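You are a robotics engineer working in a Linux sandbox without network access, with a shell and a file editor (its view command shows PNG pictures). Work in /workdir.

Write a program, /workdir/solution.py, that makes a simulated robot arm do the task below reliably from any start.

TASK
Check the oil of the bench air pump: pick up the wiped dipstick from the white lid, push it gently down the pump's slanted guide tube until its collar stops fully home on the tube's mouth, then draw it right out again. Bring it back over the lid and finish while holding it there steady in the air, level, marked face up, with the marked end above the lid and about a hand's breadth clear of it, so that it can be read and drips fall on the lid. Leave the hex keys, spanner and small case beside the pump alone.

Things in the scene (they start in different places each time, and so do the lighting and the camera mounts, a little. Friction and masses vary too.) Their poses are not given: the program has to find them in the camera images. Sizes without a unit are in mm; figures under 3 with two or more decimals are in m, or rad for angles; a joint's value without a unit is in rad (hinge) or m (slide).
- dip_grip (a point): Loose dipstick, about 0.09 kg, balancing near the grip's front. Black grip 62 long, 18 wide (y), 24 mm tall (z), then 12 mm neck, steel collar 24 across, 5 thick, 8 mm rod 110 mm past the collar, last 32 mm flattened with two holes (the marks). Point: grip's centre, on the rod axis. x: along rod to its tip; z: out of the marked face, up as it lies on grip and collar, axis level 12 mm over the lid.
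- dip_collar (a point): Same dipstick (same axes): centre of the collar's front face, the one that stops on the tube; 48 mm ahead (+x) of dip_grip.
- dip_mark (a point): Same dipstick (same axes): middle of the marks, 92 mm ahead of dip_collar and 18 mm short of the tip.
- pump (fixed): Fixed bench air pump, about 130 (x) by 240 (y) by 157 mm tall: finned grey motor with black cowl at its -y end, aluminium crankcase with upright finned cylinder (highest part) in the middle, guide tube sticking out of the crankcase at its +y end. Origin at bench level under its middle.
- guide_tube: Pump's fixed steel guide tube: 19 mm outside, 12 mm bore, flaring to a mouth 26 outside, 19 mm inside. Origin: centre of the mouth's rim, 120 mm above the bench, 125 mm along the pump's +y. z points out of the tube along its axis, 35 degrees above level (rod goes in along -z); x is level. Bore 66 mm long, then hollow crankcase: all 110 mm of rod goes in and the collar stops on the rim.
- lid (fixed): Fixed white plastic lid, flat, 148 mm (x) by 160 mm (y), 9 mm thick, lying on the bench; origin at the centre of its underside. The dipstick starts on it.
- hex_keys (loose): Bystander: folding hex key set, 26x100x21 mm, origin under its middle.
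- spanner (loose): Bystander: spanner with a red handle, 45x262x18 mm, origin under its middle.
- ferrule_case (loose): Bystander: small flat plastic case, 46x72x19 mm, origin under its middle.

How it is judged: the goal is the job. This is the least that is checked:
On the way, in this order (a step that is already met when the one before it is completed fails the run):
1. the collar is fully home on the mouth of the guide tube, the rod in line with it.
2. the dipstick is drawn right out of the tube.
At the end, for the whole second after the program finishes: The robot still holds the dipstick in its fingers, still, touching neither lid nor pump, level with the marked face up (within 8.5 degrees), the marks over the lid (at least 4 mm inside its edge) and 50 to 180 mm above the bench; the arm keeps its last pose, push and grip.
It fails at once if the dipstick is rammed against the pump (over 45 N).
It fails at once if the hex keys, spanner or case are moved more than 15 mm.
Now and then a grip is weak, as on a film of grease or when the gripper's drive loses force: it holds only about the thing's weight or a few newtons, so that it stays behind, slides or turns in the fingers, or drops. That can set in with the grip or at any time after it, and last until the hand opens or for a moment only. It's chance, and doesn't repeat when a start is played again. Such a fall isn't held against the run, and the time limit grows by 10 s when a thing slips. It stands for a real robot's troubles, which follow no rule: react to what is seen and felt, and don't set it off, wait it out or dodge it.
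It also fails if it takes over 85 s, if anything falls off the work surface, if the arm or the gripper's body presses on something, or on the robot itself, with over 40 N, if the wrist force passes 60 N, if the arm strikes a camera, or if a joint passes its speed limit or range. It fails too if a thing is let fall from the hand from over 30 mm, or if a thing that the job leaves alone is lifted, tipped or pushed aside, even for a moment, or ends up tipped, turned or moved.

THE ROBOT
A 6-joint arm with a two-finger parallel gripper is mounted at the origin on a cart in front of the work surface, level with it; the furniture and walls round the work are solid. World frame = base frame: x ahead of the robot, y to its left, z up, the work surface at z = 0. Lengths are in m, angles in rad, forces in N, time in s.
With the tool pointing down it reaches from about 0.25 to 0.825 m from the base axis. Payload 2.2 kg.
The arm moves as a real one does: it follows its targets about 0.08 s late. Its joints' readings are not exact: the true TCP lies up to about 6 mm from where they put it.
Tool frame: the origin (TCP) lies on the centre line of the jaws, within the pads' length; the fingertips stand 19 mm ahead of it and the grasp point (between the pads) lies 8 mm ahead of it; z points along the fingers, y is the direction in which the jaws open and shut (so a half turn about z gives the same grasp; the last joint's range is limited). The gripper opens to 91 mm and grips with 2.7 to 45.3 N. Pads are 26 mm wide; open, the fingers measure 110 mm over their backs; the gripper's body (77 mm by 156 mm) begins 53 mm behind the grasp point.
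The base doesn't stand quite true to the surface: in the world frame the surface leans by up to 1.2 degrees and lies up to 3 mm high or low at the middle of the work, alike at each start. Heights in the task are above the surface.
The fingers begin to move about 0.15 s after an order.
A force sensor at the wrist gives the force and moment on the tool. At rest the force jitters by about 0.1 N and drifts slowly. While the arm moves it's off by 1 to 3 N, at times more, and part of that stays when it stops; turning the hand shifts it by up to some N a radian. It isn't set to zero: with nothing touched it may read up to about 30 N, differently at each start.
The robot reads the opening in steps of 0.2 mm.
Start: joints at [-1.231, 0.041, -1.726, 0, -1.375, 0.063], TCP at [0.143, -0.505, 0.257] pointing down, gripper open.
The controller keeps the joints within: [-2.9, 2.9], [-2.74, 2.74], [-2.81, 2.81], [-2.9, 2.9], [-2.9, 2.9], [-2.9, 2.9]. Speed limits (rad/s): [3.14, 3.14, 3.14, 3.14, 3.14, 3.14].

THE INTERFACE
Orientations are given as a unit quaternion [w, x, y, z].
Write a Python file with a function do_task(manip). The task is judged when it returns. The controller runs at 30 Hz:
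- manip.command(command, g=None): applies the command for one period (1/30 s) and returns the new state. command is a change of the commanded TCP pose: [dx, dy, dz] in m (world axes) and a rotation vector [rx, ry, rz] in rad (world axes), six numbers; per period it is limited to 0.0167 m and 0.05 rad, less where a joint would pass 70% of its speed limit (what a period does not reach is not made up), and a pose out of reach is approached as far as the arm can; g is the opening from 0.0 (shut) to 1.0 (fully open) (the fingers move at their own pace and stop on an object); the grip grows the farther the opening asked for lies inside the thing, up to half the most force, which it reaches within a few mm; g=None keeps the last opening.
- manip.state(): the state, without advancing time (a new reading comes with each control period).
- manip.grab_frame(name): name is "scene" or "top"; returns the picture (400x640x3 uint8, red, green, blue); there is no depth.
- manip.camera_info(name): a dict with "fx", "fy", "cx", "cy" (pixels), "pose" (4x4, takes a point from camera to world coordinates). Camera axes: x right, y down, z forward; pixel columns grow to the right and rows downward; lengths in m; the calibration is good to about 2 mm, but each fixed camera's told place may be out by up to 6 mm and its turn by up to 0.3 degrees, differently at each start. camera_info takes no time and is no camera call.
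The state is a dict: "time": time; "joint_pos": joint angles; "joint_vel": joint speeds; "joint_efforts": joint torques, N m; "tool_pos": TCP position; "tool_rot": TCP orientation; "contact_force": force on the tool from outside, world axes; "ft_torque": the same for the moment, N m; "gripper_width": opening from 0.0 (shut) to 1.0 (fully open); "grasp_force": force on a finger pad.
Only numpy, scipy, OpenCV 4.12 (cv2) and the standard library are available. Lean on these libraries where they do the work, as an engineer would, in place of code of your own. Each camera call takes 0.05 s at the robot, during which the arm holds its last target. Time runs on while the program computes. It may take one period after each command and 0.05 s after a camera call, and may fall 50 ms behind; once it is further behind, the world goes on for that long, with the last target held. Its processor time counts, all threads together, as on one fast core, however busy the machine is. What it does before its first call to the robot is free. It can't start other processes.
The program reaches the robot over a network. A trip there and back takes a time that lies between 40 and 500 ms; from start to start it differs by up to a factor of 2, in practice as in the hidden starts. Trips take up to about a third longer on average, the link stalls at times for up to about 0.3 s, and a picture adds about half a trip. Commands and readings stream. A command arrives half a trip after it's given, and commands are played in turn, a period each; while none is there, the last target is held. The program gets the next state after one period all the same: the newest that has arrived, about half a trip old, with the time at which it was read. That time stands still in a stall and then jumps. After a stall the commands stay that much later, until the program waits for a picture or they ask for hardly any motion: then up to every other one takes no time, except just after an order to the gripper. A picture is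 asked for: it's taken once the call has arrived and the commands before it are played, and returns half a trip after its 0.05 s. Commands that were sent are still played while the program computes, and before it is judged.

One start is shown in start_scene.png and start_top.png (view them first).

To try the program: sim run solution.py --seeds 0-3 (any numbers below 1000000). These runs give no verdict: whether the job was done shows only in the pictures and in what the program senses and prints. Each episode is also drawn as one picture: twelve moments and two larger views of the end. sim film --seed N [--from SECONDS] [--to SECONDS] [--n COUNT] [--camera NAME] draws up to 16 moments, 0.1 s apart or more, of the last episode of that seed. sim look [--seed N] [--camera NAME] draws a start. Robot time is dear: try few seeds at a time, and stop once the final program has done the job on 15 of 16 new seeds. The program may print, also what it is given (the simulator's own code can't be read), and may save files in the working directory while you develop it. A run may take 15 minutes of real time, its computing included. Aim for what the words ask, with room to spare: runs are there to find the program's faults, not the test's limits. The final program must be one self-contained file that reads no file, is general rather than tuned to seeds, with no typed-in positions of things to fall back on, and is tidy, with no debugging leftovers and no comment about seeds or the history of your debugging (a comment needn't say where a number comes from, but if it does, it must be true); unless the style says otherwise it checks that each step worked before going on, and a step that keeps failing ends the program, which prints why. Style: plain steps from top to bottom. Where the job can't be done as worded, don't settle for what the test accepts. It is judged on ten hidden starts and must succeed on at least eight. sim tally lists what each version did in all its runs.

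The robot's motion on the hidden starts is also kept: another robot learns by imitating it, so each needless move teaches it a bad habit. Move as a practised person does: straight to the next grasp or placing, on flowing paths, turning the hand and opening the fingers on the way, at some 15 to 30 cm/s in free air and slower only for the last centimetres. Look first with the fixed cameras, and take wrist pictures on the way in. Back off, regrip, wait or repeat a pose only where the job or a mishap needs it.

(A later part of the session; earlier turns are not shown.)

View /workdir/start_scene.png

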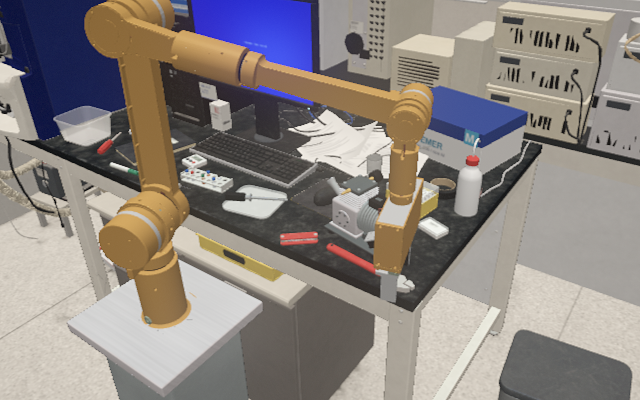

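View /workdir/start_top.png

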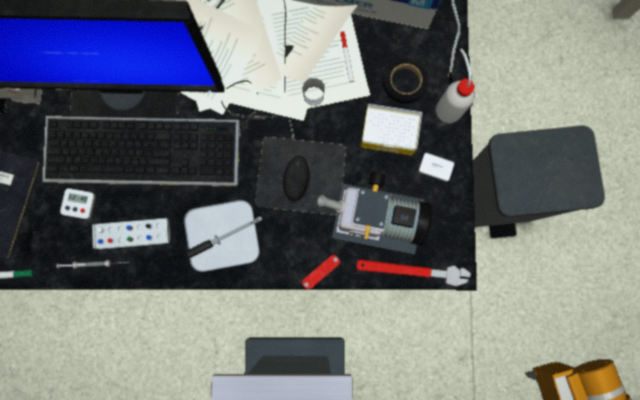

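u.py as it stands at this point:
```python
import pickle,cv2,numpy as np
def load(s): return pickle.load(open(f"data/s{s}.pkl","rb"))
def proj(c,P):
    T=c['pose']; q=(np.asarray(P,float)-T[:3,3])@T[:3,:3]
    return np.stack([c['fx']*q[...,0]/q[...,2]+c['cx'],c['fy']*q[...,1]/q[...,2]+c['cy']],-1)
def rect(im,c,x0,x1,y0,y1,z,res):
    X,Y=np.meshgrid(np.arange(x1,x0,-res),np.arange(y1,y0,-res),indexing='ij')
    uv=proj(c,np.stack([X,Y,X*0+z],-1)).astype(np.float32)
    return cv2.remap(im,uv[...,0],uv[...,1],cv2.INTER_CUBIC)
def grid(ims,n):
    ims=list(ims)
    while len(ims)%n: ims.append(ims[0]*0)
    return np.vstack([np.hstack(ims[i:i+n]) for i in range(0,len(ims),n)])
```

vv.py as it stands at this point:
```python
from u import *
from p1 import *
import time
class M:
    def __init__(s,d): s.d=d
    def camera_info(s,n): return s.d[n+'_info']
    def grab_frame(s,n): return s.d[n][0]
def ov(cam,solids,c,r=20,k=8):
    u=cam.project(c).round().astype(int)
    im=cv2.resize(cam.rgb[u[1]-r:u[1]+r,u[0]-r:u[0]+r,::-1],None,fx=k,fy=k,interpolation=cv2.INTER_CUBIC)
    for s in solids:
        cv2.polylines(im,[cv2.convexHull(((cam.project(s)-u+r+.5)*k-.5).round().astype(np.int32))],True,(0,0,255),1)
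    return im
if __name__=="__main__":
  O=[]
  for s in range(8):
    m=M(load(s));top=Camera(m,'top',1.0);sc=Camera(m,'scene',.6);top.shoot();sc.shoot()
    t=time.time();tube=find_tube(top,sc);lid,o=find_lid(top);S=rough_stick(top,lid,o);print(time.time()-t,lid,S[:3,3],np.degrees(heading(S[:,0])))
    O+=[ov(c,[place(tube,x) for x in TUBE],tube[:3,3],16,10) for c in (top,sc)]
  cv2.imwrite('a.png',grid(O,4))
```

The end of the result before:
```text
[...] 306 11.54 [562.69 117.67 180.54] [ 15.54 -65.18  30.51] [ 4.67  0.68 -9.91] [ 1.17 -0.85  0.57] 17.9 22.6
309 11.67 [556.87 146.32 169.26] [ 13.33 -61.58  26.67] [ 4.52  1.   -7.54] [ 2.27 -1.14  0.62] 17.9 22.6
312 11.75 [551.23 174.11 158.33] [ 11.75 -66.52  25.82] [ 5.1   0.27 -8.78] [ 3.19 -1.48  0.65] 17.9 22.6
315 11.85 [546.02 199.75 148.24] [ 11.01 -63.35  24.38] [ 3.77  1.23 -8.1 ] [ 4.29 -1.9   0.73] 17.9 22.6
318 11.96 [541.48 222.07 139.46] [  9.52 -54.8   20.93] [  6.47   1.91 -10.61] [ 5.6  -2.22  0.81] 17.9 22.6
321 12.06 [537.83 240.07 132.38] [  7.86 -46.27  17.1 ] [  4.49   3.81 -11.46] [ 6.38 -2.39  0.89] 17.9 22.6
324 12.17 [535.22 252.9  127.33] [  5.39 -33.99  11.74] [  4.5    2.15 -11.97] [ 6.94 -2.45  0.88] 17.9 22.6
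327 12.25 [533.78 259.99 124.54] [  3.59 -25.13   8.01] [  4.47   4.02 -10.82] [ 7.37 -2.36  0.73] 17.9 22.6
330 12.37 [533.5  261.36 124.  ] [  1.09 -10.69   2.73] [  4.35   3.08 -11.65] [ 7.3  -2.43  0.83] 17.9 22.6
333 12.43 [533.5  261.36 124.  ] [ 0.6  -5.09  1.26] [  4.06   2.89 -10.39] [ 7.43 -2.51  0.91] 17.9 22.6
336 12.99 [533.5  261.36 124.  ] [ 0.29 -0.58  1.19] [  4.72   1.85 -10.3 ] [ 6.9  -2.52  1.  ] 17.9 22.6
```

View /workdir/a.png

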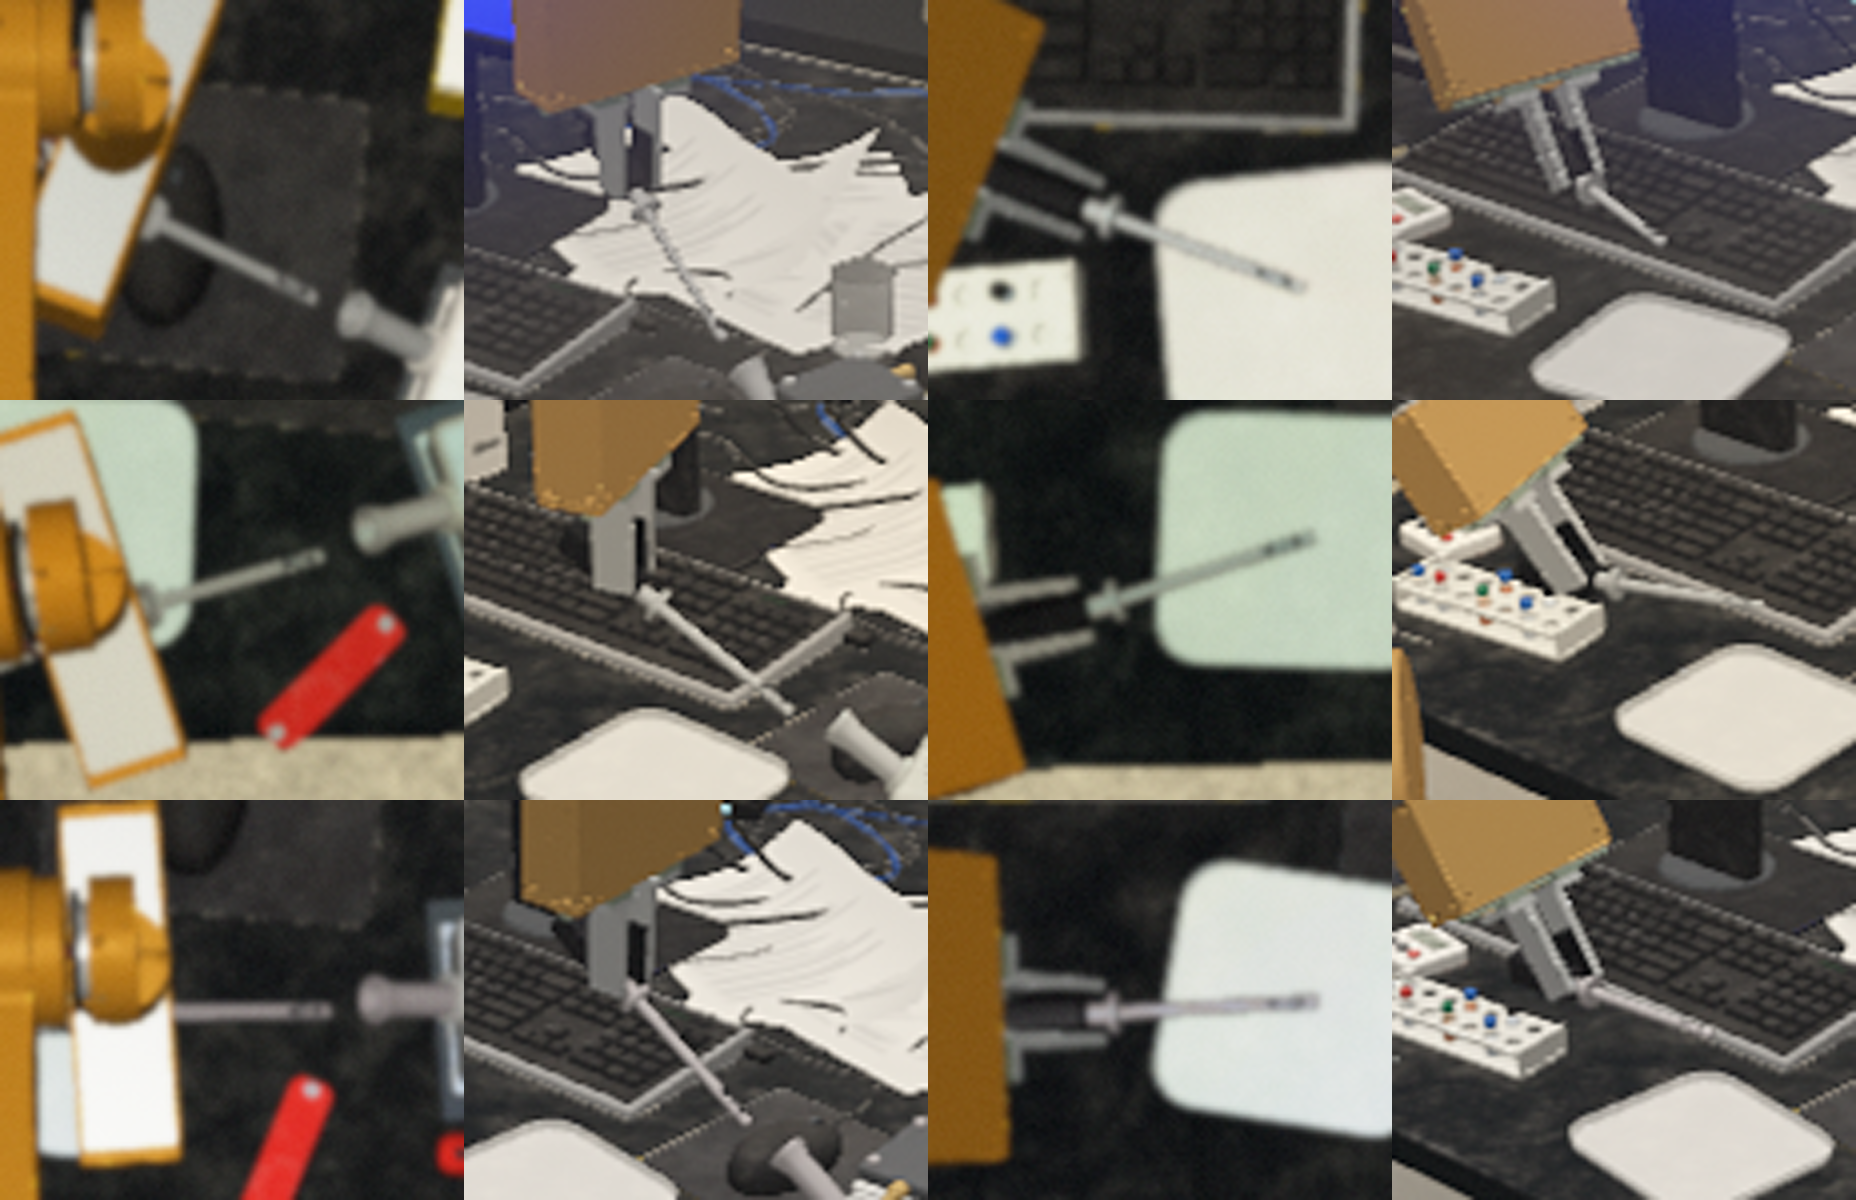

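```bash
cd /workdir; cat > k.py <<'E'
from u import *
from scipy.spatial.transform import Rotation as R
from scipy.optimize import least_squares
np.set_printoptions(precision=2,suppress=True,linewidth=190)
def fk(q,p,sg):
    T=np.eye(4)
    offs=[[0,0,0],[p[0],0,p[1]],[p[2],0,p[3]],[p[4],p[5],p[6]],[0,0,0],[0,0,p[7]]]
    for a,s,o,x in zip('zyyzyz',sg,offs,q):
        A=np.eye(4);A[:3,3]=o;c,n=np.cos(s*x),np.sin(s*x)
        A[:3,:3]=[[c,-n,0],[n,c,0],[0,0,1]] if a=='z' else [[c,0,n],[0,1,0],[-n,0,c]];T=T@A
    A=np.eye(4);A[:3,:3]=R.from_euler('z',p[8]).as_matrix()
    return T@A
def P(st):
    T=np.eye(4);T[:3,3]=st['tool_pos'];T[:3,:3]=R.from_quat(st['tool_rot'],scalar_first=True).as_matrix();return T
def plot(series,w=1700,h=220):
    out=[]
    for name,t,ys in series:
        im=np.full((h,w,3),255,np.uint8);ys=np.array(ys).reshape(len(t),-1);lo,hi=ys.min(),ys.max()+1e-9;t=np.array(t)
        X=lambda t_:(t_-t[0])/(t[-1]-t[0])*(w-1);Y=lambda y:h-5-(y-lo)/(hi-lo)*(h-10)
        for k in range(int(t[0])+1,int(t[-1])+1): cv2.line(im,(int(X(k)),0),(int(X(k)),h),(220,)*3);cv2.putText(im,str(k),(int(X(k)),h-3),0,.4,(0,0,0))
        cv2.line(im,(0,int(Y(0))),(w,int(Y(0))),(150,)*3)
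        for y,c in zip(ys.T,[(0,0,255),(0,160,0),(255,0,0),(0,0,0)]): cv2.polylines(im,[np.c_[X(t),Y(y)].astype(np.int32)],False,c,1,cv2.LINE_AA)
        cv2.putText(im,f"{name} [{lo:.2f},{hi:.2f}]",(5,15),0,.5,(0,0,0));im[-1]=0;out.append(im)
    return np.vstack(out)
sg=(1,1,-1,1,-1,1)
if __name__=="__main__":
  d=pickle.load(open('data/e0.pkl','rb'));L=d['log']
  r=least_squares(lambda p:np.ravel([fk(s['joint_pos'],p,sg)-P(s) for s,_ in L[::8]]),[0,.25,0,.4,0,0,.4,.25,3]);print(r.x.round(4).tolist(),abs(r.fun).max());p=r.x
  t=np.array([s['time'] for s,_ in L]);q=np.array([s['joint_pos'] for s,_ in L])
  qt=np.array([least_squares(lambda x:(fk(x,p,sg)-T).ravel(),s['joint_pos']).x for s,T in L])
  i=np.arange(len(L));off=t-i/30;tt=t.copy()
  b=[x[3] for x in d['pics']]+[len(L)]
  for a,c in zip(b,b[1:]): tt[a:c]=i[a:c]/30+np.median(off[a:c])
  qd=np.array([np.interp(t-.18,tt,qt[:,j]) for j in range(6)]).T
  v=np.array([s['joint_vel'] for s,_ in L]);e=np.array([s['joint_efforts'] for s,_ in L])
  pd=np.array([np.interp(t-.18,tt,[T[j,3] for _,T in L]) for j in range(3)]).T
  cv2.imwrite('a.png',plot([('err123 mrad',t,(q-qd)[:,:3]*1e3),('vel',t,v[:,:3]),('eff',t,e[:,:3]-e[:,:3].mean(0)),('err456',t,(q-qd)[:,3:]*1e3),('vel',t,v[:,3:]),('eff',t,e[:,3:]),('pos err',t,([s['tool_pos'] for s,_ in L]-pd)*1e3)],h=190))
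E
python3 k.py
```

View /workdir/a.png

```text
[0.0349, 0.2337, 0.0127, 0.386, -0.0064, -0.0326, 0.4684, 0.2752, 3.1416] 0.007237515313148146
```

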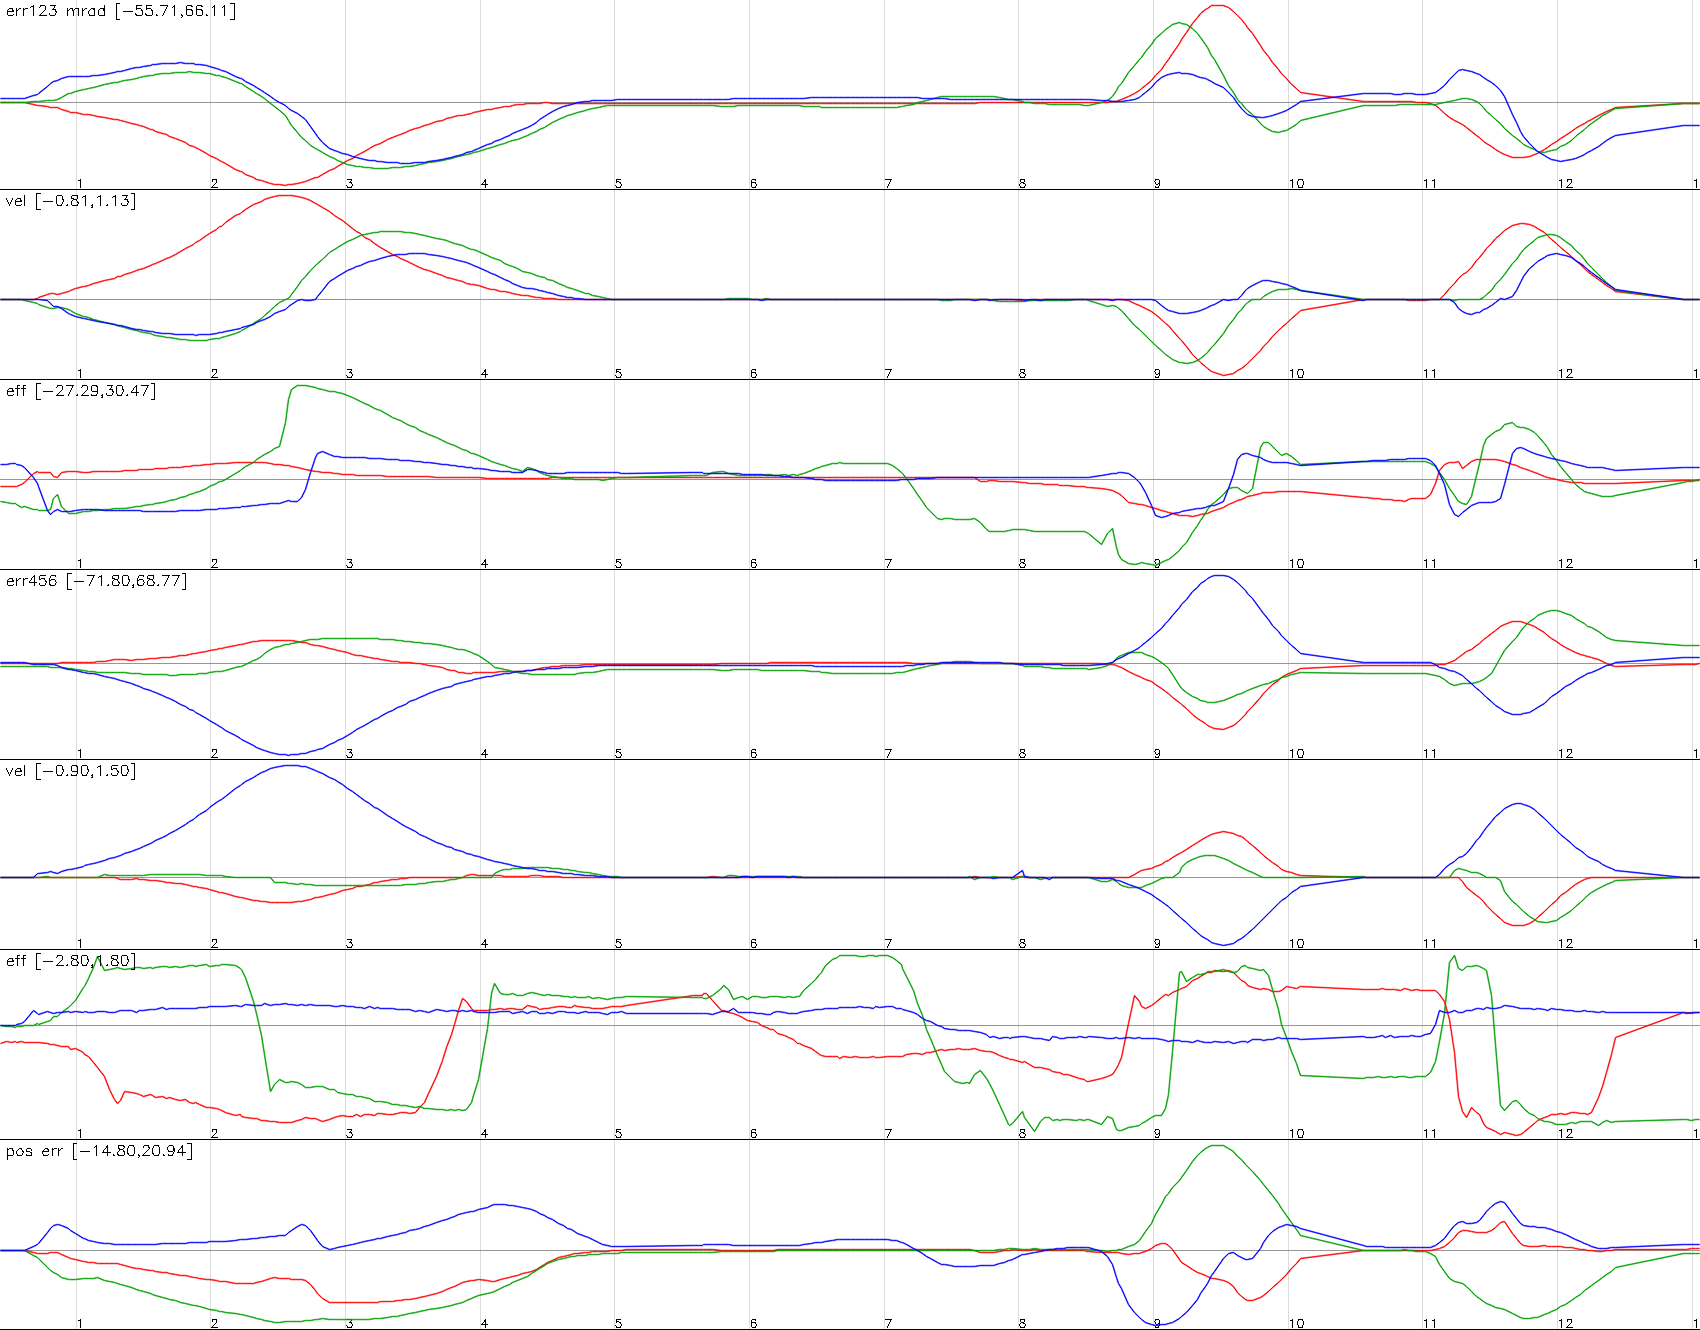

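```bash
cd /workdir; cat > solution.py <<'E'
"""Check the pump's oil: pick up the dipstick, dip it, and hold it over the lid to be read.

Poses are 4x4 matrices. The stick's frame is dip_grip's. The tube's frame sits in
the mouth with x pointing down the bore, so a stick in the tube shares its axes.
Neither the cameras nor the arm are exact enough to hit the mouth, so the rod is
measured just in front of it, where the same errors apply to both and cancel.
"""
import itertools

import cv2
import numpy as np
from scipy import ndimage, optimize, special
from scipy.interpolate import BPoly
from scipy.spatial.transform import Rotation

cv2.setNumThreads(1)
inv, norm = np.linalg.inv, np.linalg.norm

PERIOD = 1 / 30
UP = np.array([0.0, 0.0, 1.0])

# Along the stick, from the centre of its grip.
GRIP_FRONT, COLLAR, MARK, TIP = 0.031, 0.048, 0.140, 0.158
GRIP_WIDTH, GRIP_HEIGHT = 0.018, 0.024
ROD_LENGTH = TIP - COLLAR

LID_SIZE, LID_TOP = (0.148, 0.160), 0.009
MOUTH_HEIGHT, TUBE_SLANT = 0.120, np.radians(35)

# The pump's cylinder head carries four bright bolts and two brass fittings.
HEAD_HEIGHT, HEAD_TO_MOUTH = 0.157, 0.109
HEAD_BOLTS = [[x, y, 0] for x in (-0.0248, 0.0248) for y in (-0.029, 0.029)]
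FITTING_HEIGHT, FITTING_SPAN = 0.147, 0.094

FULL_OPENING, OPENING = 0.091, 0.056
STANDOFF = 0.022      # from the tip to the mouth while the rod is measured
READ_HEIGHT = 0.105   # of the rod above the bench at the end
SEAT_FORCE = 5.0      # rise of the push that shows the collar has stopped
JAM_FORCE = 14.0
TRIES = 5


class Failure(Exception):
    """The job cannot go on."""


class Mishap(Exception):
    """A step went wrong in a way that a fresh grasp can mend."""


# ---------------------------------------------------------------- geometry

def frame(position, yaw=0.0, pitch=0.0, roll=0.0):
    """A pose; positive pitch points x downward."""
    pose = np.eye(4)
    pose[:3, :3] = Rotation.from_euler("ZYX", [yaw, pitch, roll]).as_matrix()
    pose[:3, 3] = position
    return pose


def ahead(distance):
    return frame([distance, 0, 0])


def place(pose, points):
    return np.asarray(points, float) @ pose[:3, :3].T + pose[:3, 3]


def heading(vector):
    return np.arctan2(vector[1], vector[0])


def droop(pose):
    """The angle by which a pose's x axis points downward."""
    return -np.arcsin(pose[2, 0])


def on_axis(distances):
    return np.outer(distances, [1, 0, 0])


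def rings(*sections):
    """Points of a convex solid round the x axis, from sections (x, y radius, z radius)."""
    a = np.linspace(0, 2 * np.pi, 16, endpoint=False)
    return np.vstack([np.c_[np.full_like(a, x), ry * np.cos(a), rz * np.sin(a)]
                      for x, ry, rz in sections])


def cylinder(start, end, radius):
    return rings((start, radius, radius), (end, radius, radius))


def box(*ranges):
    return np.array(list(itertools.product(*ranges)))


FLARE = rings((0, 0.013, 0.013), (0.002, 0.013, 0.013), (0.016, 0.0095, 0.0095))
PIPE = cylinder(0.004, 0.060, 0.0095)
GRIP = box((-GRIP_FRONT, GRIP_FRONT), (-0.009, 0.009), (-0.012, 0.012))
NECK = cylinder(GRIP_FRONT, COLLAR, 0.007)
DISC = cylinder(COLLAR - 0.005, COLLAR, 0.012)
ROD = cylinder(COLLAR - 0.005, TIP - 0.030, 0.004)
BLADE = box((TIP - 0.034, TIP), (-0.004, 0.004), (-0.0015, 0.0015))
HAND_BODY = box((-0.039, 0.039), (-0.078, 0.078), (-0.160, -0.045))
POINT_DOWN = frame([0, 0, 0], roll=np.pi)


# ---------------------------------------------------------------- seeing

def sample(image, pixels, order=1):
    return ndimage.map_coordinates(image, [pixels[..., 1], pixels[..., 0]],
                                   order=order, prefilter=False)


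def pixels_of(mask):
    return np.argwhere(mask)[:, ::-1].astype(float)


def square(size):
    return np.ones((size, size), np.uint8)


class Camera:
    """A fixed camera, its latest picture, and its first one kept as the background."""

    def __init__(self, manip, name, blur):
        info = manip.camera_info(name)
        self.manip, self.name, self.blur = manip, name, blur
        self.pose = np.array(info["pose"])
        self.focal = np.array([info["fx"], info["fy"]])
        self.centre = np.array([info["cx"], info["cy"]])
        self.shoot()
        self.background = self.grey

    def shoot(self):
        rgb = self.manip.grab_frame(self.name)
        self.grey = cv2.cvtColor(rgb.astype(np.float32), cv2.COLOR_RGB2GRAY)
        self.orange = cv2.inRange(cv2.cvtColor(rgb, cv2.COLOR_RGB2HSV), (10, 100, 70), (32, 255, 255))
        self.hidden = cv2.dilate(self.orange, square(7)) > 0

    def project(self, points):
        local = (points - self.pose[:3, 3]) @ self.pose[:3, :3]
        return local[..., :2] / local[..., 2:] * self.focal + self.centre

    def at_height(self, pixels, z):
        rays = (pixels - self.centre) / self.focal @ self.pose[:3, :2].T + self.pose[:3, 2]
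        return self.pose[:3, 3] + rays * (z - self.pose[2, 3]) / rays[..., 2:]

    def mask(self, pose, solids, margin):
        """The pixels within a margin of the outlines of some convex solids."""
        mask = np.zeros(self.grey.shape, np.uint8)
        for solid in solids:
            corners = self.project(place(pose, solid)).round().astype(np.int32)
            cv2.fillConvexPoly(mask, cv2.convexHull(corners), 1)
        return cv2.dilate(mask, square(2 * margin + 1))

    def cover(self, pose, solid, pixels):
        """How much of each pixel a convex solid covers, with the lens's blur."""
        corners = self.project(place(pose, solid))
        hull = corners[cv2.convexHull(corners.astype(np.float32), returnPoints=False)[:, 0]]
        edges = np.roll(hull, -1, axis=0) - hull
        normals = edges[:, ::-1] * [1, -1] / norm(edges, axis=1, keepdims=True)
        outside = normals @ pixels.T - np.sum(normals * hull, axis=1, keepdims=True)
        return special.ndtr(-outside.max(axis=0) / self.blur)

    def new_steel(self, width=7):
        """A map, 0 to 1, of light things narrower than a width that are not background."""
        change = np.clip((abs(self.grey - self.background) - 5) / 25, 0, 1) * (self.grey > 85)
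        thin = cv2.morphologyEx(change, cv2.MORPH_TOPHAT, square(width))
        return cv2.GaussianBlur(thin * ~self.hidden, (0, 0), 1.0)


def find_lid(top):
    """The centre of the lid's top face, and its outline."""
    for level in (130, 100, 160):
        white = cv2.morphologyEx((top.grey > level).astype(np.uint8), cv2.MORPH_CLOSE, square(5))
        white = cv2.morphologyEx(white, cv2.MORPH_OPEN, square(7))
        for contour in cv2.findContours(white, cv2.RETR_LIST, cv2.CHAIN_APPROX_SIMPLE)[0]:
            outline = top.at_height(cv2.convexHull(contour)[:, 0], LID_TOP)
            flat = outline[:, :2].astype(np.float32)
            centre, size, _ = cv2.minAreaRect(flat)
            if (np.allclose(sorted(size), LID_SIZE, atol=0.012)
                    and cv2.contourArea(flat) > 0.88 * np.prod(size)):
                return np.r_[centre, LID_TOP], outline
    raise Failure("the lid is not in the top picture")


def find_head(top):
    """The centre of the pump's cylinder head, and the heading from tube to motor."""
    _, _, stats, centres = cv2.connectedComponentsWithStats(top.orange)
    areas = stats[:, cv2.CC_STAT_AREA]
    fittings = top.at_height(centres[(areas > 12) & (areas < 130)], FITTING_HEIGHT)
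    spots = cv2.GaussianBlur(top.grey, (0, 0), 0.8) - cv2.GaussianBlur(top.grey, (0, 0), 1.3)

    def pixels(p, points):
        return top.project(place(frame([p[0], p[1], HEAD_HEIGHT], p[2]), points))

    def bolts(p):
        return sample(spots, pixels(p, HEAD_BOLTS), order=3)

    fits = []
    spans = norm(fittings[:, None] - fittings, axis=2)
    for a, b in fittings[np.argwhere(abs(spans - FITTING_SPAN) < 0.008)]:
        guess = np.r_[(0.524 * a + 0.476 * b)[:2], heading(a - b) - np.pi / 2]
        crankcase, motor = sample(top.grey, pixels(guess, [[-0.048, 0, -0.047], [0.055, 0, -0.047]]))
        if crankcase > motor + 40:
            simplex = guess + np.vstack([np.zeros(3), np.diag([0.002, 0.002, 0.04])])
            options = dict(initial_simplex=simplex, xatol=2e-4, fatol=0.05)
            fits.append(optimize.minimize(lambda p: -bolts(p).sum(), guess,
                                          method="Nelder-Mead", options=options).x)
    best = max(fits, key=lambda p: bolts(p).min(), default=None)
    if best is None or bolts(best).min() < 4:
        raise Failure("the pump is not in the top picture")
    return np.r_[best[:2], HEAD_HEIGHT], best[2]


def mouth_shift(camera, tube, reach):
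    """How many pixels the tube's mouth appears away from where a pose puts it."""
    pixels = pixels_of(camera.mask(tube, [FLARE], 2))
    ramp = np.c_[np.ones(len(pixels)), pixels - pixels.mean(axis=0)]

    def shape(shift):
        return np.maximum(camera.cover(tube, FLARE, pixels - shift),
                          camera.cover(tube, PIPE, pixels - shift))

    shifts = box(range(-reach, reach + 1), range(-reach, reach + 1))
    patches = sample(camera.grey, pixels + shifts[:, None], order=0)
    match = np.nan_to_num(np.corrcoef(shape(0), patches)[0, 1:])
    best = match.argmax()
    if match[best] < 0.6:
        raise Failure(f"the guide tube is not in the {camera.name} picture")

    def misfit(shift):
        inside = shape(shift)[:, None]
        shades = np.hstack([inside * ramp, (1 - inside) * ramp])
        return shades @ np.linalg.lstsq(shades, patches[best])[0] - patches[best]

    return shifts[best] + optimize.least_squares(misfit, [0, 0], method="lm", xtol=1e-3).x


def find_tube(top, scene):
    """The tube's pose. The scene camera is trimmed to agree with the top one there."""
    head, yaw = find_head(top)
    mouth = place(frame(head, yaw), [-HEAD_TO_MOUTH, 0, MOUTH_HEIGHT - HEAD_HEIGHT])
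    shift = mouth_shift(top, frame(mouth, yaw, TUBE_SLANT), 3)
    mouth = top.at_height(top.project(mouth) + shift, MOUTH_HEIGHT)
    tube = frame(mouth, heading(head - mouth), TUBE_SLANT)
    scene.centre += mouth_shift(scene, tube, 9)
    return tube


def fit_stick(cameras, guess, spread):
    """Fit the stick's steel parts, drawn over the background, to the latest pictures.

    The spread says how far x, y, z, yaw and pitch may be from the guess. Returns the
    pose and the share of the change round the rod that it explains in the worse view.
    """
    views = []
    for camera in cameras:
        mask = (camera.mask(guess, [DISC, cylinder(COLLAR, TIP + 0.005, 0.005)], 2) > 0) & ~camera.hidden
        by_rod = camera.mask(guess, [DISC], 3)[mask] == 0
        if by_rod.sum() < 60:
            return guess, 0.0
        views.append((camera, pixels_of(mask), camera.grey[mask], camera.background[mask], by_rod))

    def pose_at(p):
        return guess @ frame(p[:3] * spread[:3], *(p[3:] * spread[3:]))

    def unexplained(pose, camera, pixels, grey, background):
        clear, parts = np.ones(len(pixels)), []
        for solid in (DISC, ROD, BLADE, NECK):
            parts.append(np.minimum(clear, camera.cover(pose, solid, pixels)))
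            clear = clear - parts[-1]
        parts, steel = np.transpose(parts), grey - clear * background
        return parts @ np.clip(np.linalg.lstsq(parts, steel)[0], 80, 255) - steel

    def misfit(p):
        pose = pose_at(p)
        errors = np.concatenate([unexplained(pose, *view[:4]) for view in views]) / 25
        return np.r_[errors / (1 + errors ** 2) ** 0.25, p]

    pose = pose_at(optimize.least_squares(misfit, np.zeros(5), ftol=1e-3, max_nfev=12).x)
    shares = []
    for camera, pixels, grey, background, by_rod in views:
        left = unexplained(pose, camera, pixels, grey, background)
        shares.append(1 - np.sum(left[by_rod] ** 2) / (1 + np.sum((grey - background)[by_rod] ** 2)))
    return pose, min(shares)


def find_stick_on_lid(cameras, lid, outline):
    """The stick's pose at the start. It is painted out of the cameras' backgrounds."""
    top = cameras[0]
    height = LID_TOP + GRIP_HEIGHT / 2
    inside = cv2.erode(top.mask(np.eye(4), [outline], 0), square(5))
    shade = inside * (1 - top.grey / np.median(top.grey[inside > 0]))
    dark = cv2.morphologyEx((shade > 0.5).astype(np.uint8), cv2.MORPH_OPEN, square(5))
    if dark.sum() < 40:
        raise Failure("the dipstick is not on the lid")
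    grip = top.at_height(pixels_of(dark), height)
    middle = grip.mean(axis=0)
    rod = on_axis(np.linspace(0.04, 0.12, 30))
    rays = [frame(middle, heading(lid - middle) + turn) for turn in np.arange(-1.2, 1.2, 0.015)]
    ray = max(rays, key=lambda pose: sample(shade, top.project(place(pose, rod))).sum())
    guess = ray @ ahead(place(inv(ray), grip)[:, 0].max() - GRIP_FRONT)
    for camera in cameras:
        mask = camera.mask(guess, [GRIP, NECK, DISC, ROD, BLADE], 4)
        painted = cv2.inpaint(camera.grey.round().astype(np.uint8), mask, 3, cv2.INPAINT_NS)
        camera.background = painted.astype(np.float32)
    top.hidden = inside == 0
    return fit_stick([top], guess, np.array([0.001, 0.003, 1e-5, 0.04, 1e-4]))[0]


def find_stick_in_hand(cameras, expected):
    """The pose of the held stick, which may have slid or turned between the pads."""
    maps = [camera.new_steel() for camera in cameras]

    def steel(points):
        return sum(sample(m, camera.project(points), order=0) for m, camera in zip(maps, cameras))

    pivot = expected @ ahead(0.015)
    turns = [pivot @ frame([0, 0, 0], pitch=a) @ ahead(-0.015) for a in np.arange(-0.6, 1.6, 0.04)]
    rods = np.array([place(pose, on_axis(np.linspace(0.06, 0.15, 10))) for pose in turns])
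    steps = np.arange(-0.018, 0.019, 0.003)
    offsets = box([0], steps, steps)
    moves = np.array([offsets @ pose[:3, :3].T for pose in turns])
    score = steel(rods[:, None] + moves[:, :, None]).sum(axis=2)
    turn, offset = np.unravel_index(score.argmax(), score.shape)
    line = turns[turn] @ frame(offsets[offset])

    distances = np.arange(0.09, 0.22, 0.001)
    trace = steel(place(line, on_axis(distances)))
    tip = distances[np.cumsum(trace - 0.35 * np.median(trace[:40])).argmax()]
    return fit_stick(cameras, line @ ahead(tip - TIP), np.array([0.005, 0.005, 0.005, 0.015, 0.05]))


def find_stick_in_tube(cameras, tube):
    """The stick's pose if its rod is well inside the tube, else None."""
    scene = cameras[1]
    steel = scene.new_steel(width=21)
    rim = rings((COLLAR - 0.003, 0.008, 0.008))
    gaps = np.arange(0, ROD_LENGTH - 0.03, 0.001)
    poses = [tube @ ahead(-COLLAR - gap) for gap in gaps]
    wide = np.array([sample(steel, scene.project(place(pose, rim))).mean() for pose in poses])
    return poses[np.argmax(wide > 0.7)] if wide.max() > 0.7 else None


def find_fallen_stick(cameras, lid):
    """The pose of a stick that lies loose on or near the lid, or None."""
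    top, scene = cameras
    steel = top.new_steel()
    middles = top.at_height(pixels_of(steel > 0.4), 0.015)
    middles = middles[norm(middles - lid, axis=1) < 0.4]
    if len(middles) == 0:
        return None
    middles = middles[::1 + len(middles) // 1000]
    yaws = np.arange(0, np.pi, 0.04)
    span = on_axis(np.linspace(-0.062, 0.062, 24))
    rods = np.array([place(frame([0, 0, 0], yaw), span) for yaw in yaws])
    score = sample(steel, top.project(middles[:, None, None] + rods), order=0).sum(axis=2)
    middle, yaw = np.unravel_index(score.argmax(), score.shape)
    ends = top.project(middles[middle] + rods[yaw][[0, -1]])

    heights = np.arange(0, 0.06, 0.003)
    lines = np.array([np.linspace(top.at_height(ends[0], a), top.at_height(ends[1], b), 24)
                      for a in heights for b in heights])
    line = lines[sample(scene.new_steel(), scene.project(lines)).sum(axis=1).argmax()]
    fits = []
    for back, tip in (line[[0, -1]], line[[-1, 0]]):
        axis = (tip - back) / norm(tip - back)
        for slide in (-0.01, 0, 0.01):
            guess = frame(tip, heading(axis), -np.arcsin(axis[2])) @ ahead(slide - TIP)
            fits.append(fit_stick(cameras, guess, np.array([0.01, 0.005, 0.005, 0.05, 0.05])))
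    stick, share = max(fits, key=lambda fit: fit[1])
    return stick if share > 0.3 else None


# ---------------------------------------------------------------- moving

class Arm:
    """The commanded pose of the hand, and what it holds."""

    def __init__(self, manip):
        self.manip = manip
        self.target = self.home = self.pose
        self.hold = None        # the stick's pose in the hand's frame
        self.held_width = None

    @property
    def pose(self):
        state = self.manip.state()
        pose = frame(state["tool_pos"])
        pose[:3, :3] = Rotation.from_quat(state["tool_rot"], scalar_first=True).as_matrix()
        return pose

    @property
    def force(self):
        return np.array(self.manip.state()["contact_force"])

    @property
    def width(self):
        return self.manip.state()["gripper_width"] * FULL_OPENING

    @property
    def squeeze(self):
        return self.manip.state()["grasp_force"]

    def step(self, pose, opening=None):
        """Command a pose for one period, and notice if the stick has left the fingers."""
        turn = Rotation.from_matrix(pose[:3, :3] @ self.target[:3, :3].T).as_rotvec()
        self.manip.command(np.r_[pose[:3, 3] - self.target[:3, 3], turn],
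                           None if opening is None else opening / FULL_OPENING)
        self.target = pose
        if self.hold is not None and self.width < 0.005:
            self.hold = None
            raise Mishap("the dipstick slipped out of the fingers")

    def wait(self, done, limit, opening=None):
        """Stand still until a condition is met; False if the time limit comes first."""
        for _ in range(round(limit / PERIOD)):
            self.step(self.target, opening)
            if done():
                return True
        return False

    def glide(self, goal, via=(), lead=None, speed=0.28, opening=None):
        """Move smoothly along a Bezier curve with the control points via, turning on the way.

        With a lead, the move begins with a straight run to that point without turning.
        """
        start = self.target[:3, 3]
        controls = np.array([start if lead is None else lead, *via, goal[:3, 3]])
        points = np.vstack([start, BPoly(controls[:, None], [0, 1])(np.linspace(0, 1, 200))])
        arc = np.r_[0, np.cumsum(norm(np.diff(points, axis=0), axis=1) + 1e-9)]
        first, last = (Rotation.from_matrix((pose @ POINT_DOWN)[:3, :3]).as_euler("ZYX")
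                       for pose in (self.target, goal))
        share = np.clip((arc - arc[1]) / (arc[-1] - arc[1]), 0, 1)
        path = np.c_[points, first + np.outer(share ** 2 * (3 - 2 * share), last - first)]

        moves = np.diff(path, axis=0)
        times = np.maximum(norm(moves[:, :3], axis=1) / speed, norm(moves[:, 3:], axis=1) / 1.0)
        times[0] = arc[1] / 0.12
        times = np.r_[0, np.cumsum(times + 1e-9)]
        easing = np.hanning(21)
        ticks = np.clip(np.arange(-18, times[-1] / PERIOD + 20) * PERIOD, 0, times[-1])
        for t in np.convolve(ticks, easing / easing.sum(), "valid"):
            here = [np.interp(t, times, column) for column in path.T]
            self.step(frame(here[:3], *here[3:]) @ POINT_DOWN, opening)

    def carrying(self, stick):
        """The hand's pose that puts the held stick at a pose."""
        return stick @ inv(self.hold)


# ---------------------------------------------------------------- steps

def look(arm, cameras):
    for camera in cameras:
        camera.shoot()
    for camera in cameras:
        camera.hidden |= camera.mask(arm.pose, [HAND_BODY], 2) > 0


def measure_hold(arm, cameras):
    """See how the stick lies in the hand. Returns the angle it has turned since last known."""
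    look(arm, cameras)
    expected = arm.pose @ arm.hold
    stick, share = find_stick_in_hand(cameras, expected)
    if share < 0.3:
        raise Mishap("the rod cannot be seen in the hand")
    arm.hold = inv(arm.pose) @ stick
    return abs(droop(inv(expected) @ stick))


def grasp_pose(stick):
    """The hand near the stick's balance point, leaning back so as to be upright at the tube."""
    return stick @ frame([0.010, 0, 0.018], pitch=-TUBE_SLANT) @ POINT_DOWN


def pick_up(arm, stick):
    hand = grasp_pose(stick)
    rise = min(0.22, 0.8 * norm((hand - arm.target)[:2, 3]))
    arm.glide(hand, via=[hand[:3, 3] + rise * UP, hand[:3, 3] + 0.4 * rise * UP], opening=OPENING)
    firm = arm.wait(lambda: arm.squeeze > 15 and arm.width < GRIP_HEIGHT + 0.002, 1.6, opening=0)
    if not firm or arm.width < GRIP_WIDTH - 0.002:
        raise Mishap("the fingers did not close firmly on the grip")
    arm.hold = inv(hand) @ stick


def carry_to_mouth(arm, cameras, tube):
    """Arrive along the tube's axis, so that the joints need not reverse to push."""
    hand = arm.carrying(tube @ ahead(-TIP - STANDOFF))
    arm.glide(hand, via=[arm.target[:3, 3] + 0.14 * UP, hand[:3, 3] - 0.06 * tube[:3, 0]])
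    if measure_hold(arm, cameras) > np.radians(10):
        raise Mishap("the dipstick turned in the fingers")


def push_home(arm, tube):
    """Slide the rod down the tube, giving way sideways, until the collar is felt to stop."""
    def tip_of(hand):
        return inv(tube) @ hand @ arm.hold @ ahead(TIP)

    start = tip_of(arm.target)
    depth, offset = start[0, 3], start[1:3, 3]
    tilt = Rotation.from_matrix(start[:3, :3]).as_euler("ZYX")
    first_depth, zero = depth, arm.force
    force, trim, bore = np.zeros(3), np.zeros(2), np.zeros(2)
    speed = drag = 0.0
    while depth < ROD_LENGTH + 0.012:
        tip = tip_of(arm.pose)[:3, 3]
        force += 0.4 * ((arm.force - zero) @ tube[:3, :3] - force)
        if tip[0] < ROD_LENGTH - 0.004:
            drag += 0.2 * (-force[0] - drag)
            if norm(force) > JAM_FORCE:
                raise Mishap("the rod is blocked")
        elif -force[0] - drag > SEAT_FORCE:
            return

        if tip[0] > 0:
            bore += 0.001 * PERIOD * (force[1:] - np.clip(force[1:], -1.5, 1.5))
        if tip[0] > -0.008:
            trim += 1.5 * PERIOD * (bore - tip[1:])
        wanted = 0.035 if depth < 0.012 else np.clip(4 * (ROD_LENGTH - 0.002 - depth), 0.006, 0.08)
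        speed = min(wanted, speed + 0.2 * PERIOD)
        depth += speed * PERIOD
        fade = 0.5 + 0.5 * np.cos(np.pi * min(1, (depth - first_depth) / 0.014))
        goal = tube @ frame([depth, *(fade * offset + bore + trim)], *(fade * tilt)) @ ahead(-TIP)
        arm.step(arm.carrying(goal))
    raise Mishap("the collar was not felt to stop")


def reading_pose(lid, tube):
    return frame([*lid[:2], READ_HEIGHT], heading(tube[:, 0])) @ ahead(0.02 - MARK)


def draw_out(arm, tube, goal):
    """Pull the rod straight out of the tube and carry on to a pose of the stick."""
    depth = place(inv(tube) @ arm.target @ arm.hold, [TIP, 0, 0])[0]
    clear = arm.target[:3, 3] - max(depth + 0.015, 0) * tube[:3, 0]
    arm.glide(arm.carrying(goal), lead=clear, via=[clear - 0.05 * tube[:3, 0]], speed=0.22)


def check_reading_pose(arm, cameras, goal):
    if measure_hold(arm, cameras) > np.radians(8):
        raise Mishap("the dipstick turned in the fingers")


def do_task(manip):
    arm = Arm(manip)
    cameras = top, scene = Camera(manip, "top", blur=1.0), Camera(manip, "scene", blur=0.6)
    try:
        lid, outline = find_lid(top)
        tube = find_tube(top, scene)
        stick = find_stick_on_lid(cameras, lid, outline)
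        pick_up(arm, stick)
        carry_to_mouth(arm, cameras, tube)
        push_home(arm, tube)
        draw_out(arm, tube, reading_pose(lid, tube))
        check_reading_pose(arm, cameras, reading_pose(lid, tube))
    except (Failure, Mishap) as failure:
        print("Stopped:", failure)
E
cat > off.py <<'E'
from u import *
from solution import *
import solution as S, time
from vv import ov
np.set_printoptions(precision=2,suppress=True,linewidth=170)
class M:
    def __init__(s,d): s.d=d;s.k=0
    def camera_info(s,n): return s.d[n+'_info']
    def grab_frame(s,n): return s.d['pics'][s.k][n=='scene']
class A: pass
def desc(T): return T[:3,3]*1e3,Rotation.from_matrix(T[:3,:3]).as_euler('ZYX',degrees=True)
def show(m,cams,st,r=40,k=4):
    for c in cams: c.rgb=np.pad(m.grab_frame(c.name),((0,60),(0,60),(0,0)))
    return [ov(c,[place(st,x) for x in (GRIP,DISC,ROD,BLADE)],place(st,[.08,0,0]),r,k) for c in cams]
if __name__=="__main__":
  O=[]
  for s in (0,1,3):
    d=pickle.load(open(f'data/e{s}.pkl','rb'));m=M(d)
    cams=top,sc=Camera(m,'top',1.),Camera(m,'scene',.6)
    t=time.time();lid,o=find_lid(top);tube=find_tube(top,sc);st=find_stick_on_lid(cams,lid,o);print(time.time()-t,desc(st));O+=show(m,cams,st)
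    for k in (2,3):
        m.k=k;a=A();a.pose=d['pics'][k][2];look(a,cams);ex=a.pose@inv(d['H'])
        t=time.time();st,sh=find_stick_in_hand(cams,ex);print('  ',round(time.time()-t,3),round(sh,2),*desc(inv(ex)@st));O+=show(m,cams,st)
  cv2.imwrite('a.png',grid(O,6))
E
python3 off.py
```

View /workdir/a.png

```text
0.05182003974914551 (array([506.71, 202.94,  21.  ]), array([-103.55,    0.  ,    0.  ]))
   0.043 0.82 [1.28 0.02 0.79] [-0.22  1.87 -0.02]
   0.051 0.9 [-1.22  2.62  2.7 ] [-0.51  1.1  -0.02]
0.04568982124328613 (array([474.25, 145.35,  21.  ]), array([-91.48,   0.  ,  -0.  ]))
   0.038 0.95 [-0.4  -4.07 -9.12] [-0.63  1.33  0.  ]
   0.044 0.92 [-0.79 -8.17 -2.87] [-1.05  0.38 -0.04]
0.046007633209228516 (array([484.25, 133.06,  21.  ]), array([-98.84,   0.  ,   0.  ]))
   0.048 0.93 [-1.75 -2.11 -3.02] [-1.14  0.84 -0.05]
   0.064 0.84 [-1.19 -5.87 -3.  ] [-1.18  0.15 -0.05]
```

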